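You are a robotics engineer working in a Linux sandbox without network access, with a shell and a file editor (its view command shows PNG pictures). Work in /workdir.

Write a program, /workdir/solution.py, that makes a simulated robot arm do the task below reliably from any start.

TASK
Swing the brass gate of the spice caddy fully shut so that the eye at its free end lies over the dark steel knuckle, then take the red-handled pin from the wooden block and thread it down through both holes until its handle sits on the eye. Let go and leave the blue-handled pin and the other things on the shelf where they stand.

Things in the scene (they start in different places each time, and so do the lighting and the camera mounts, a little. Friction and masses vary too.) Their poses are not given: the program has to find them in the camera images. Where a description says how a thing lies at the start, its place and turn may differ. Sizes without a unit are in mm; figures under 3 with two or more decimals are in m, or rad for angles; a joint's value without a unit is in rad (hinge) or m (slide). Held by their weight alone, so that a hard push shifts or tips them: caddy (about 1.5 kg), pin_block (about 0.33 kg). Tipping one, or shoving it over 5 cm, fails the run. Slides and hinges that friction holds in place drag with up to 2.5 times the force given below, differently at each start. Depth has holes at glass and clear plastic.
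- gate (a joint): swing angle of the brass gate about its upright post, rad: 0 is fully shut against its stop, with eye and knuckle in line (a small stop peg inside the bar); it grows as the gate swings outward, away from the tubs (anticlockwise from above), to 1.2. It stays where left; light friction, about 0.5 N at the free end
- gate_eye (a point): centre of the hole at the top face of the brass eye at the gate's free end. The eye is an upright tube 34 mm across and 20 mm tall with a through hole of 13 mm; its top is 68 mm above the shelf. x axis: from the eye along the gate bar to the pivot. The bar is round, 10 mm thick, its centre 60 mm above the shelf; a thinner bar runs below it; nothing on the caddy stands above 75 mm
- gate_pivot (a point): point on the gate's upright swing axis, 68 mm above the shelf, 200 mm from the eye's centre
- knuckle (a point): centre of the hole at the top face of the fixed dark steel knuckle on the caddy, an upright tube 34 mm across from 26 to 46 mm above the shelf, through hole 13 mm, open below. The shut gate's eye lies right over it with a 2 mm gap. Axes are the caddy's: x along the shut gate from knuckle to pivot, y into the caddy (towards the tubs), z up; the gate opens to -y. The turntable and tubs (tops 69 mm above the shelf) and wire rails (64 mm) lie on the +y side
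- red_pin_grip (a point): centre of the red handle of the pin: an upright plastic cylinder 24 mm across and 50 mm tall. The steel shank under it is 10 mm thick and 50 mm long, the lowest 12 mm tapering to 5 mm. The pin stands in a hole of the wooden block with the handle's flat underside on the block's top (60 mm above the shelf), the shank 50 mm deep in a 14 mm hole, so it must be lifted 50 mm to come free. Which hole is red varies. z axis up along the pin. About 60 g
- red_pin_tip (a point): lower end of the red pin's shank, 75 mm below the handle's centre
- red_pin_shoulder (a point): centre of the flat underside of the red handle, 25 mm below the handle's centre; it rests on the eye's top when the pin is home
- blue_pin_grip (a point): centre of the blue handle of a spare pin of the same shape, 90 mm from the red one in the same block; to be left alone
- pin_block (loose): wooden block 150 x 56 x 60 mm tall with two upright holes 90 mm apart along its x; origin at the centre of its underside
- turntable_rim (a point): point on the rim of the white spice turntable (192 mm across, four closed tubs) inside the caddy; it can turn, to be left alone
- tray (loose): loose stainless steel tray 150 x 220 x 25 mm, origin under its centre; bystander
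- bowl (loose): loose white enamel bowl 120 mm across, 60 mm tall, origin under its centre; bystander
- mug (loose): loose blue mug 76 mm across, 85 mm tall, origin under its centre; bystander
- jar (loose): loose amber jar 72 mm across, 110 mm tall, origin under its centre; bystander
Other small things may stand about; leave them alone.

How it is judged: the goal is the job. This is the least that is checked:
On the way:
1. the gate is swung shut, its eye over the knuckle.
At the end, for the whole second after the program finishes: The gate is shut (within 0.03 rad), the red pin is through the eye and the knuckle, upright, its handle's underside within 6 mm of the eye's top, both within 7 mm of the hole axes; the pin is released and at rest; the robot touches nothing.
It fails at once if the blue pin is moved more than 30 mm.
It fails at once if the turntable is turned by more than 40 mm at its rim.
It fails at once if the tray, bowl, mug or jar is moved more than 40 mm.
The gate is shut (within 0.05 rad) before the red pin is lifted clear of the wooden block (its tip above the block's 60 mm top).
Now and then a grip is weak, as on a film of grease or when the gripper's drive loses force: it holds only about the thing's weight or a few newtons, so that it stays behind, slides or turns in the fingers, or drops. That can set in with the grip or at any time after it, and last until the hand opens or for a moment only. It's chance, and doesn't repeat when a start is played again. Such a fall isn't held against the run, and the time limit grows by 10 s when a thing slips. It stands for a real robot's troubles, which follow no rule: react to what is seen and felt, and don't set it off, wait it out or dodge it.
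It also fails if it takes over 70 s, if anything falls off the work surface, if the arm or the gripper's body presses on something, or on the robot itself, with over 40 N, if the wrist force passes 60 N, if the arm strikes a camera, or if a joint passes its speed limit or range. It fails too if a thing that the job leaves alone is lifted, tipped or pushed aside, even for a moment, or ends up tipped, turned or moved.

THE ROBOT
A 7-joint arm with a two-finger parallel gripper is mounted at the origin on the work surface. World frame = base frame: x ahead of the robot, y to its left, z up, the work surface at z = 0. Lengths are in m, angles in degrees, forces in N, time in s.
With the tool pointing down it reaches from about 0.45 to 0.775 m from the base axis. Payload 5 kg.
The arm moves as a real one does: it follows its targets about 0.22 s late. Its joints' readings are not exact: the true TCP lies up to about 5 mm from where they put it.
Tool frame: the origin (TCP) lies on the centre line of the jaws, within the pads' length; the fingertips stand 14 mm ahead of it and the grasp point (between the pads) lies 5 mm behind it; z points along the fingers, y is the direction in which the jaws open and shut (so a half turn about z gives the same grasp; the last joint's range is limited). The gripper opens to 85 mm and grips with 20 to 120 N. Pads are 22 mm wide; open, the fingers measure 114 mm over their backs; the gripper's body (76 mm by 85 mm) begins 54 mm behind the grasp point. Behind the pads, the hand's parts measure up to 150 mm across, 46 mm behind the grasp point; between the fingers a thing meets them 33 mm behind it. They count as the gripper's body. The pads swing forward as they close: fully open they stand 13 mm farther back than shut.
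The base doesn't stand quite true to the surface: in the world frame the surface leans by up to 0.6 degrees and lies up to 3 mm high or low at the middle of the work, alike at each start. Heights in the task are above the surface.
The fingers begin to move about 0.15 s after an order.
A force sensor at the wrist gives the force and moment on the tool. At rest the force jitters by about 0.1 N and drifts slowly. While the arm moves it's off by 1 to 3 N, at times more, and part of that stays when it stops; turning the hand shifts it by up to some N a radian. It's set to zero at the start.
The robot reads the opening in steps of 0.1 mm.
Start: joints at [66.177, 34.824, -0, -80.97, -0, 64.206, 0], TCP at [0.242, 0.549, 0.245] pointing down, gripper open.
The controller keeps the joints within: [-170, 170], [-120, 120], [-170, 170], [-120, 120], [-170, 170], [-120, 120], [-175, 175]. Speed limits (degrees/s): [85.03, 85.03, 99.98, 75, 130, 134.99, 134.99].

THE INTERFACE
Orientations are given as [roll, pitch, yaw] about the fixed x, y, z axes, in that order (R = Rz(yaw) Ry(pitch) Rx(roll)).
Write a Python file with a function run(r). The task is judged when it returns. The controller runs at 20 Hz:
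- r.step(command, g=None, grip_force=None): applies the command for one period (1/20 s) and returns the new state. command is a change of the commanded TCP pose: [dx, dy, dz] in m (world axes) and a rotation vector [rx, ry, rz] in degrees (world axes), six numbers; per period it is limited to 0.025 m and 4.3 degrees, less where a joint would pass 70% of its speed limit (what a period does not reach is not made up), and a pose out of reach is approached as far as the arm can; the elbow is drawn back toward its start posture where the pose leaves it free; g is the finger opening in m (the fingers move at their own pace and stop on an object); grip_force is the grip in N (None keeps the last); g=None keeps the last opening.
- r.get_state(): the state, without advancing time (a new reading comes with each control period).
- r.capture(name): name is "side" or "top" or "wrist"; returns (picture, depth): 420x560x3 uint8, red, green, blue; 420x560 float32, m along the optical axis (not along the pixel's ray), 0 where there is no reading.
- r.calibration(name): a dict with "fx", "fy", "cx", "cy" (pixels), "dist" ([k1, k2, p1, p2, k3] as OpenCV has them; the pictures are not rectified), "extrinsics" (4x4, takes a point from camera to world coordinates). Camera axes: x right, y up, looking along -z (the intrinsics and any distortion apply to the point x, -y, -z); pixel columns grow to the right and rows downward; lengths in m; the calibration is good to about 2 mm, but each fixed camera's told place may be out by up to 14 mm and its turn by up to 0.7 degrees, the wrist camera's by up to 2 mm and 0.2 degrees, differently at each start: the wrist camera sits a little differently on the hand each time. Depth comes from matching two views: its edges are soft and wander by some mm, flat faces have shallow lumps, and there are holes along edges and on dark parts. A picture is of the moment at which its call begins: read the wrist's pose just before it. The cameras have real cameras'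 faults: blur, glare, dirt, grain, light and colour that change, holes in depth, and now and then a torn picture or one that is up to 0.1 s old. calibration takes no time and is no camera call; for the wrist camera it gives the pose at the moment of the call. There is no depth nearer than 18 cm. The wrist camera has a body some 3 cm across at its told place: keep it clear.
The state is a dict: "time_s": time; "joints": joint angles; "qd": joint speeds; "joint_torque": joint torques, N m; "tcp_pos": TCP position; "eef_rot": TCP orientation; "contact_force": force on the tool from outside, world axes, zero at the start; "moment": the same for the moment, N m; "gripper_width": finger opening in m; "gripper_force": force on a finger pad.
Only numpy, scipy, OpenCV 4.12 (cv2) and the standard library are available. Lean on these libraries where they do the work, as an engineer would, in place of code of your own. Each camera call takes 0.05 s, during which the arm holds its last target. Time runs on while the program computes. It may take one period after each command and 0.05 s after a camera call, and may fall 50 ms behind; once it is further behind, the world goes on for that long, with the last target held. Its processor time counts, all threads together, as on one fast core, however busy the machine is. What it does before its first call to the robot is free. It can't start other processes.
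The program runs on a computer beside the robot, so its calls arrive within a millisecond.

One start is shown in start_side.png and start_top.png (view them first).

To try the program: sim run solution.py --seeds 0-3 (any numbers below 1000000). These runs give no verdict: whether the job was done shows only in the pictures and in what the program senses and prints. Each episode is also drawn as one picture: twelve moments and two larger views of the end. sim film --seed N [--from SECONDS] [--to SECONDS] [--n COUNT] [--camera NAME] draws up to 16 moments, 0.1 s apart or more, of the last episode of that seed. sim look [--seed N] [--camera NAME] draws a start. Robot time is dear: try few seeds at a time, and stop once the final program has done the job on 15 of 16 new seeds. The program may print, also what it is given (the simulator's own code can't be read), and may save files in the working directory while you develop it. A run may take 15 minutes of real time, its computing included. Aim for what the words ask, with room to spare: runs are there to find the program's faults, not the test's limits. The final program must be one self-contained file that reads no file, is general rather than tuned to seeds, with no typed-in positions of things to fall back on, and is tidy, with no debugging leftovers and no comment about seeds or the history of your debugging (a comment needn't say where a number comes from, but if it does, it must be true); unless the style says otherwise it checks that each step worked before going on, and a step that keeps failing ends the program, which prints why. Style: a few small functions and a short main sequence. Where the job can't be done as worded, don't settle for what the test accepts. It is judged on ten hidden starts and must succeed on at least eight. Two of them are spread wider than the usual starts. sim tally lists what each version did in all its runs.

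View /workdir/start_side.png

View /workdir/start_top.png

```bash
cd /workdir; ls -la; sim --help; sim run --help; sim look --help; sim film --help; nproc; python3 -c "import matplotlib; print('mpl')"
```

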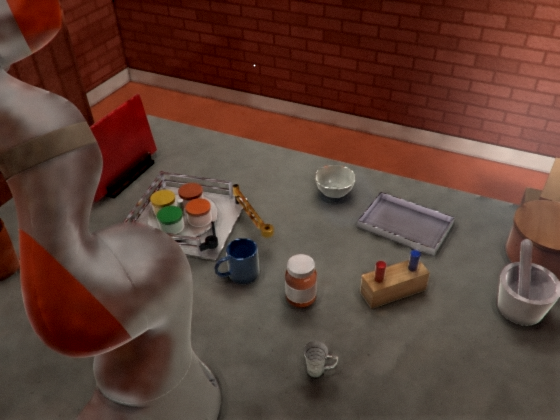

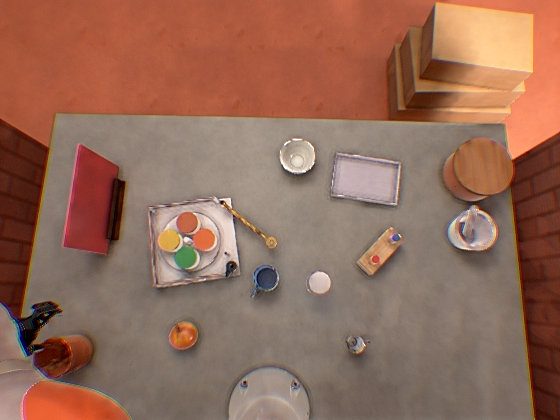

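```text
total 652
drwxr-xr-x  3 agent agent   4096 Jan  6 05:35 .
drwxr-xr-x 23 root  root    4096 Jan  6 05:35 ..
drwxr-xr-x  2 agent agent   4096 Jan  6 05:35 pics
-rw-r--r--  1 agent agent 328055 Jan  1  1970 start_side.png
-rw-r--r--  1 agent agent 322196 Jan  1  1970 start_top.png
usage: sim [-h] {run,look,film,tally} ...

positional arguments:
  {run,look,film,tally}

options:
  -h, --help            show this help message and exit
usage: sim run [-h] [--seeds SEEDS] [--film] program

positional arguments:
  program

options:
  -h, --help     show this help message and exit
  --seeds SEEDS
  --film
usage: sim look [-h] [--seed SEED] [--camera CAMERA]

options:
  -h, --help       show this help message and exit
  --seed SEED
  --camera CAMERA
usage: sim film [-h] [--seed SEED] [--from START] [--to STOP] [--n N]
                [--camera CAMERA]

options:
  -h, --help       show this help message and exit
  --seed SEED
  --from START
  --to STOP
  --n N
  --camera CAMERA
4
Traceback (most recent call last):
  File "<string>", line 1, in <module>
    import matplotlib; print('mpl')
    ^^^^^^^^^^^^^^^^^
ModuleNotFoundError: No module named 'matplotlib'
```

```bash
cd /workdir; mkdir -p d; cat > dump.py <<'E'
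import numpy as np, pickle, time
def run(r):
    o={}
    for n in ("top","side","wrist"):
        c=r.calibration(n); im,d=r.capture(n); o[n]=(im,d,c)
    s=r.get_state(); o['s']=s
    k=int(abs(np.array(o['top'][2]['extrinsics'])[0,3])*1e7)%100000
    print(k); print(s)
    for n in ("top","side","wrist"): print(n,{a:np.round(b,4).tolist() for a,b in o[n][2].items()})
    pickle.dump(o,open(f'/workdir/d/s{k}.pkl','wb'))
E
sim run dump.py --seeds 0-7; ls d pics
```

```text
seed 0: ran (1.45 s)
  peaks (forces smoothed over 0.04 s; joint_speed as a share of its limit): {'wrist_N': 0.03, 'joint_speed': 0.0}
  printed:
    89594
    {'time_s': 0.15, 'joints': array([ 6.61767511e+01,  3.48244035e+01, -1.06651478e-05, -8.09702822e+01,
           -1.09570500e-04,  6.42056953e+01,  2.93539444e-05]), 'qd': array([-0.04876021,  0.01271766, -0.03076089, -0.01383753, -0.00430092,
           -0.0417029 , -0.03634115]), 'joint_torque': array([-3.08733649e-01, -5.82040817e+01, -6.73118108e-01,  2.38321399e+01,
           -6.42538985e-01,  4.15201623e-03,  4.15259285e-03]), 'tcp_pos': array([0.24234574, 0.54886659, 0.24532151]), 'eef_rot': array([1.79999895e+02, 3.80959908e-04, 6.61767607e+01]), 'contact_force': array([-0.02101354,  0.07694295, -0.04761868]), 'moment': array([ 0.00539718,  0.0026843 , -0.00061037]), 'gripper_force': 0.0, 'gripper_width': 0.085426}
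    top {'fx': 377.475, 'fy': 377.0667, 'cx': 287.9408, 'cy': 210.025, 'dist': [-0.0546, 0.0642, 0.0003, -0.0, -0.0207], 'extrinsics': [[0.0172, 0.981, -0.1934, 0.359], [-0.9999, 0.0168, -0.0039, -0.0574], [-0.0006, 0.1934, 0.9811, 1.2118], [0.0, 0.0, 0.0, 1.0]]}
    side {'fx': 532.7, 'fy': 532.7, 'cx': 292.8, 'cy': 218.6, 'dist': [-0.0148, 0.0, 0.0, 0.0, 0.0], 'extrinsics': [[0.4033, 0.5905, -0.6991, -0.4131], [-0.9149, 0.2433, -0.3222, -0.507], [-0.0202, 0.7695, 0.6383, 0.965], [0.0, 0.0, 0.0, 1.0]]}
    wrist {'fx': 426.3875, 'fy': 426.3875, 'cx': 272.7625, 'cy': 183.5125, 'dist': [0.16, -0.22, 0.0, 0.0, 0.0], 'extrinsics': [[0.9145, 0.3879, 0.115, 0.2778], [-0.4046, 0.8766, 0.2606, 0.6137], [0.0003, -0.2849, 0.9586, 0.3732], [0.0, 0.0, 0.0, 1.0]]}
seed 1: ran (1.45 s)
  peaks (forces smoothed over 0.04 s; joint_speed as a share of its limit): {'wrist_N': 0.03, 'joint_speed': 0.0}
  printed:
    83171
    {'time_s': 0.15, 'joints': array([ 6.61765445e+01,  3.48242109e+01,  2.61882983e-05, -8.09703886e+01,
           -3.89372261e-05,  6.42057741e+01,  3.47407246e-06]), 'qd': array([ 0.01686925, -0.07992676, -0.02646437, -0.00574833,  0.03758649,
            0.01969374,  0.02446065]), 'joint_torque': array([-3.04569481e-01, -5.82076945e+01, -6.93365791e-01,  2.38299646e+01,
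           -6.65047974e-01,  3.71859493e-02,  1.29046398e-02]), 'tcp_pos': array([0.24234676, 0.5488652 , 0.24532286]), 'eef_rot': array([1.79999980e+02, 3.73553305e-04, 6.61765795e+01]), 'contact_force': array([0.05847993, 0.00199225, 0.00667932]), 'moment': array([-2.35942116e-03,  2.03555043e-06, -3.29430331e-03]), 'gripper_force': 0.0, 'gripper_width': 0.085426}
    top {'fx': 377.475, 'fy': 377.0667, 'cx': 287.9408, 'cy': 210.025, 'dist': [-0.0546, 0.0642, 0.0003, -0.0, -0.0207], 'extrinsics': [[-0.1221, 0.9722, -0.2, 0.3483], [-0.9925, -0.1215, 0.0155, -0.0336], [-0.0093, 0.2004, 0.9797, 1.1875], [0.0, 0.0, 0.0, 1.0]]}
    side {'fx': 532.7, 'fy': 532.7, 'cx': 292.8, 'cy': 218.6, 'dist': [-0.0148, 0.0, 0.0, 0.0, 0.0], 'extrinsics': [[0.4206, 0.583, -0.6952, -0.3964], [-0.9072, 0.2621, -0.3291, -0.5103], [-0.0096, 0.7691, 0.6391, 0.9617], [0.0, 0.0, 0.0, 1.0]]}
    wrist {'fx': 426.3875, 'fy': 426.3875, 'cx': 272.7625, 'cy': 183.5125, 'dist': [0.16, -0.22, 0.0, 0.0, 0.0], 'extrinsics': [[0.9145, 0.3879, 0.115, 0.2778], [-0.4046, 0.8766, 0.2606, 0.6137], [0.0003, -0.2849, 0.9586, 0.3732], [0.0, 0.0, 0.0, 1.0]]}
seed 2: ran (1.45 s)
  peaks (forces smoothed over 0.04 s; joint_speed as a share of its limit): {'wrist_N': 0.03, 'joint_speed': 0.0}
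  printed:
    31938
    {'time_s': 0.15, 'joints': array([ 6.61767780e+01,  3.48242708e+01,  1.42743162e-04, -8.09705033e+01,
            4.55557011e-05,  6.42056620e+01,  1.66111222e-04]), 'qd': array([-0.08939127,  0.06271342,  0.03022357,  0.02352596, -0.06332682,
            0.01240205, -0.096488  ]), 'joint_torque': array([-3.08149885e-01, -5.82067632e+01, -6.83085517e-01,  2.38265069e+01,
           -6.79080121e-01,  2.99715393e-02, -5.91940294e-03]), 'tcp_pos': array([0.24234294, 0.54886636, 0.24532151]), 'eef_rot': array([-1.79999877e+02,  4.36107927e-04,  6.61767093e+01]), 'contact_force': array([-0.06040231,  0.02064028,  0.03242138]), 'moment': array([ 0.0026112 , -0.00085965, -0.00425949]), 'gripper_force': 0.0, 'gripper_width': 0.085426}
    top {'fx': 377.475, 'fy': 377.0667, 'cx': 287.9408, 'cy': 210.025, 'dist': [-0.0546, 0.0642, 0.0003, -0.0, -0.0207], 'extrinsics': [[0.1475, 0.969, -0.198, 0.3532], [-0.989, 0.1433, -0.0356, -0.0661], [-0.0062, 0.2011, 0.9795, 1.1975], [0.0, 0.0, 0.0, 1.0]]}
    side {'fx': 532.7, 'fy': 532.7, 'cx': 292.8, 'cy': 218.6, 'dist': [-0.0148, 0.0, 0.0, 0.0, 0.0], 'extrinsics': [[0.4313, 0.5537, -0.7123, -0.4092], [-0.9021, 0.2754, -0.3322, -0.4945], [0.0122, 0.7859, 0.6183, 0.9714], [0.0, 0.0, 0.0, 1.0]]}
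    wrist {'fx': 426.3875, 'fy': 426.3875, 'cx': 272.7625, 'cy': 183.5125, 'dist': [0.16, -0.22, 0.0, 0.0, 0.0], 'extrinsics': [[0.9145, 0.3879, 0.115, 0.2778], [-0.4046, 0.8766, 0.2606, 0.6137], [0.0003, -0.2849, 0.9586, 0.3732], [0.0, 0.0, 0.0, 1.0]]}
seed 3: ran (1.45 s)
  peaks (forces smoothed over 0.04 s; joint_speed as a share of its limit): {'wrist_N': 0.03, 'joint_speed': 0.0}
  printed:
    13055
    {'time_s': 0.15, 'joints': array([ 6.61768093e+01,  3.48246561e+01,  6.54253446e-05, -8.09705410e+01,
           -1.64439160e-05,  6.42055178e+01, -1.68839378e-05]), 'qd': array([-0.04099079, -0.0103835 ,  0.02372402,  0.02672458,  0.05155931,
            0.03761015,  0.03201141]), 'joint_torque': array([-3.07761043e-01, -5.82155738e+01, -6.81855102e-01,  2.38310571e+01,
           -6.56451798e-01, -1.06294575e-03, -2.03990731e-02]), 'tcp_pos': array([0.24234344, 0.54886575, 0.24531724]), 'eef_rot': array([-1.79999977e+02,  7.14860499e-04,  6.61768870e+01]), 'contact_force': array([ 0.01475371, -0.03119416, -0.07818614]), 'moment': array([-0.00211391,  0.00235554, -0.00196087]), 'gripper_force': 0.0, 'gripper_width': 0.085426}
    top {'fx': 377.475, 'fy': 377.0667, 'cx': 287.9408, 'cy': 210.025, 'dist': [-0.0546, 0.0642, 0.0003, -0.0, -0.0207], 'extrinsics': [[0.0151, 0.9881, -0.1534, 0.3813], [-0.9999, 0.0145, -0.0051, -0.0692], [-0.0028, 0.1534, 0.9882, 1.2286], [0.0, 0.0, 0.0, 1.0]]}
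    side {'fx': 532.7, 'fy': 532.7, 'cx': 292.8, 'cy': 218.6, 'dist': [-0.0148, 0.0, 0.0, 0.0, 0.0], 'extrinsics': [[0.4397, 0.5706, -0.6936, -0.3959], [-0.898, 0.2924, -0.3288, -0.4888], [0.0152, 0.7674, 0.6409, 0.9616], [0.0, 0.0, 0.0, 1.0]]}
    wrist {'fx': 426.3875, 'fy': 426.3875, 'cx': 272.7625, 'cy': 183.5125, 'dist': [0.16, -0.22, 0.0, 0.0, 0.0], 'extrinsics': [[0.9145, 0.3879, 0.115, 0.2778], [-0.4046, 0.8766, 0.2606, 0.6137], [0.0003, -0.2849, 0.9586, 0.3732], [0.0, 0.0, 0.0, 1.0]]}
seed 4: ran (1.45 s)
  peaks (forces smoothed over 0.04 s; joint_speed as a share of its limit): {'wrist_N': 0.03, 'joint_speed': 0.0}
  printed:
    67364
    {'time_s': 0.15, 'joints': array([ 6.61766226e+01,  3.48243586e+01,  1.98856604e-04, -8.09701401e+01,
           -1.51082181e-04,  6.42055047e+01, -3.22815747e-05]), 'qd': array([ 0.02932695, -0.00012679,  0.05335922, -0.02714693, -0.02098553,
            0.09422682, -0.01948871]), 'joint_torque': array([-3.07162963e-01, -5.82277226e+01, -6.96171476e-01,  2.38268720e+01,
           -6.57714406e-01,  2.77750294e-02, -8.10109292e-03]), 'tcp_pos': array([0.24234616, 0.54886879, 0.24532287]), 'eef_rot': array([1.79999978e+02, 3.40777112e-06, 6.61768839e+01]), 'contact_force': array([ 0.06728883, -0.02041355,  0.11091833]), 'moment': array([-0.00193744, -0.0013098 , -0.00230691]), 'gripper_force': 0.0, 'gripper_width': 0.085426}
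    top {'fx': 377.475, 'fy': 377.0667, 'cx': 287.9408, 'cy': 210.025, 'dist': [-0.0546, 0.0642, 0.0003, -0.0, -0.0207], 'extrinsics': [[-0.0354, 0.9804, -0.1938, 0.3667], [-0.9993, -0.0367, -0.0033, -0.064], [-0.0103, 0.1936, 0.981, 1.2076], [0.0, 0.0, 0.0, 1.0]]}
    side {'fx': 532.7, 'fy': 532.7, 'cx': 292.8, 'cy': 218.6, 'dist': [-0.0148, 0.0, 0.0, 0.0, 0.0], 'extrinsics': [[0.39, 0.5904, -0.7066, -0.4203], [-0.9205, 0.2298, -0.3161, -0.5016], [-0.0243, 0.7737, 0.6331, 0.9602], [0.0, 0.0, 0.0, 1.0]]}
    wrist {'fx': 426.3875, 'fy': 426.3875, 'cx': 272.7625, 'cy': 183.5125, 'dist': [0.16, -0.22, 0.0, 0.0, 0.0], 'extrinsics': [[0.9145, 0.3879, 0.115, 0.2778], [-0.4046, 0.8766, 0.2606, 0.6137], [0.0003, -0.2849, 0.9586, 0.3732], [0.0, 0.0, 0.0, 1.0]]}
seed 5: ran (1.45 s)
  peaks (forces smoothed over 0.04 s; joint_speed as a share of its limit): {'wrist_N': 0.03, 'joint_speed': 0.0}
  printed:
    64439
    {'time_s': 0.15, 'joints': array([ 6.61766931e+01,  3.48245042e+01, -4.85017046e-05, -8.09703510e+01,
            2.44743023e-04,  6.42057813e+01, -1.33302535e-04]), 'qd': array([ 0.03002613, -0.0686691 ,  0.01022534,  0.04257156, -0.05679808,
           -0.02442473, -0.00137887]), 'joint_torque': array([-3.01315870e-01, -5.81931739e+01, -6.91810877e-01,  2.38264251e+01,
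           -6.67465680e-01,  1.51116279e-02,  1.29387064e-03]), 'tcp_pos': array([0.24234471, 0.54886576, 0.24532002]), 'eef_rot': array([-1.79999807e+02,  6.36429011e-04,  6.61766801e+01]), 'contact_force': array([-0.1206127 , -0.11728671,  0.07505256]), 'moment': array([-0.00326684,  0.00219004,  0.00346949]), 'gripper_force': 0.0, 'gripper_width': 0.085426}
    top {'fx': 377.475, 'fy': 377.0667, 'cx': 287.9408, 'cy': 210.025, 'dist': [-0.0546, 0.0642, 0.0003, -0.0, -0.0207], 'extrinsics': [[-0.0122, 0.9824, -0.1862, 0.3564], [-0.9999, -0.0116, 0.0047, -0.0573], [0.0025, 0.1862, 0.9825, 1.2177], [0.0, 0.0, 0.0, 1.0]]}
    side {'fx': 532.7, 'fy': 532.7, 'cx': 292.8, 'cy': 218.6, 'dist': [-0.0148, 0.0, 0.0, 0.0, 0.0], 'extrinsics': [[0.4268, 0.5803, -0.6936, -0.4108], [-0.9041, 0.2558, -0.3423, -0.5116], [-0.0212, 0.7732, 0.6338, 0.9845], [0.0, 0.0, 0.0, 1.0]]}
    wrist {'fx': 426.3875, 'fy': 426.3875, 'cx': 272.7625, 'cy': 183.5125, 'dist': [0.16, -0.22, 0.0, 0.0, 0.0], 'extrinsics': [[0.9145, 0.3879, 0.115, 0.2778], [-0.4046, 0.8766, 0.2606, 0.6137], [0.0003, -0.2849, 0.9586, 0.3732], [0.0, 0.0, 0.0, 1.0]]}
seed 6: ran (1.45 s)
  peaks (forces smoothed over 0.04 s; joint_speed as a share of its limit): {'wrist_N': 0.03, 'joint_speed': 0.0}
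  printed:
    45954
    {'time_s': 0.15, 'joints': array([ 6.61765947e+01,  3.48243710e+01,  9.57771125e-05, -8.09704002e+01,
            1.19931004e-04,  6.42056869e+01, -2.71106318e-04]), 'qd': array([ 0.02001999, -0.0223074 ,  0.0086925 ,  0.09265418, -0.01363522,
           -0.03674273,  0.02237623]), 'joint_torque': array([-3.18383172e-01, -5.82270898e+01, -7.05115676e-01,  2.38311040e+01,
           -6.61690921e-01,  2.13773785e-02, -2.11488475e-02]), 'tcp_pos': array([0.24234501, 0.54886599, 0.24532111]), 'eef_rot': array([-1.79999837e+02,  4.58078084e-04,  6.61768923e+01]), 'contact_force': array([ 0.06855997,  0.02744191, -0.09966916]), 'moment': array([ 0.00420605, -0.00202868, -0.00032728]), 'gripper_force': 0.0, 'gripper_width': 0.085426}
    top {'fx': 377.475, 'fy': 377.0667, 'cx': 287.9408, 'cy': 210.025, 'dist': [-0.0546, 0.0642, 0.0003, -0.0, -0.0207], 'extrinsics': [[-0.0164, 0.9761, -0.2166, 0.3446], [-0.9998, -0.0144, 0.0106, -0.0503], [0.0073, 0.2168, 0.9762, 1.1902], [0.0, 0.0, 0.0, 1.0]]}
    side {'fx': 532.7, 'fy': 532.7, 'cx': 292.8, 'cy': 218.6, 'dist': [-0.0148, 0.0, 0.0, 0.0, 0.0], 'extrinsics': [[0.4121, 0.5698, -0.711, -0.4149], [-0.9112, 0.2564, -0.3226, -0.4757], [-0.0015, 0.7807, 0.6248, 0.958], [0.0, 0.0, 0.0, 1.0]]}
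    wrist {'fx': 426.3875, 'fy': 426.3875, 'cx': 272.7625, 'cy': 183.5125, 'dist': [0.16, -0.22, 0.0, 0.0, 0.0], 'extrinsics': [[0.9145, 0.3879, 0.115, 0.2778], [-0.4046, 0.8766, 0.2606, 0.6137], [0.0003, -0.2849, 0.9586, 0.3732], [0.0, 0.0, 0.0, 1.0]]}
seed 7: ran (1.45 s)
  peaks (forces smoothed over 0.04 s; joint_speed as a share of its limit): {'wrist_N': 0.03, 'joint_speed': 0.0}
  printed:
    12148
    {'time_s': 0.15, 'joints': array([ 6.61764274e+01,  3.48244846e+01,  7.60190340e-06, -8.09703834e+01,
           -2.15638207e-05,  6.42057072e+01,  2.52894794e-06]), 'qd': array([-0.04080755, -0.02613015, -0.02944971, -0.00620401, -0.04846021,
            0.06736926,  0.00349342]), 'joint_torque': array([-2.97044104e-01, -5.82257394e+01, -6.65911154e-01,  2.38261104e+01,
           -6.50165369e-01,  2.88528236e-02,  2.08539069e-03]), 'tcp_pos': array([0.24234791, 0.54886451, 0.24532002]), 'eef_rot': array([1.79999985e+02, 5.75191112e-04, 6.61764405e+01]), 'contact_force': array([-0.05579584, -0.03463443, -0.13845046]), 'moment': array([-0.0023597 ,  0.00264551,  0.00564078]), 'gripper_force': 0.0, 'gripper_width': 0.085426}
    top {'fx': 377.475, 'fy': 377.0667, 'cx': 287.9408, 'cy': 210.025, 'dist': [-0.0546, 0.0642, 0.0003, -0.0, -0.0207], 'extrinsics': [[0.1127, 0.9692, -0.2188, 0.3312], [-0.9936, 0.1108, -0.0209, -0.0587], [0.0039, 0.2197, 0.9756, 1.198], [0.0, 0.0, 0.0, 1.0]]}
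    side {'fx': 532.7, 'fy': 532.7, 'cx': 292.8, 'cy': 218.6, 'dist': [-0.0148, 0.0, 0.0, 0.0, 0.0], 'extrinsics': [[0.4147, 0.5862, -0.6959, -0.4224], [-0.9095, 0.243, -0.3373, -0.5084], [-0.0287, 0.7728, 0.6339, 0.9638], [0.0, 0.0, 0.0, 1.0]]}
    wrist {'fx': 426.3875, 'fy': 426.3875, 'cx': 272.7625, 'cy': 183.5125, 'dist': [0.16, -0.22, 0.0, 0.0, 0.0], 'extrinsics': [[0.9145, 0.3879, 0.115, 0.2778], [-0.4046, 0.8766, 0.2606, 0.6137], [0.0003, -0.2849, 0.9586, 0.3732], [0.0, 0.0, 0.0, 1.0]]}
8 run
d:
s12148.pkl
s13055.pkl
s31938.pkl
s45954.pkl
s64439.pkl
s67364.pkl
s83171.pkl
s89594.pkl

pics:
```

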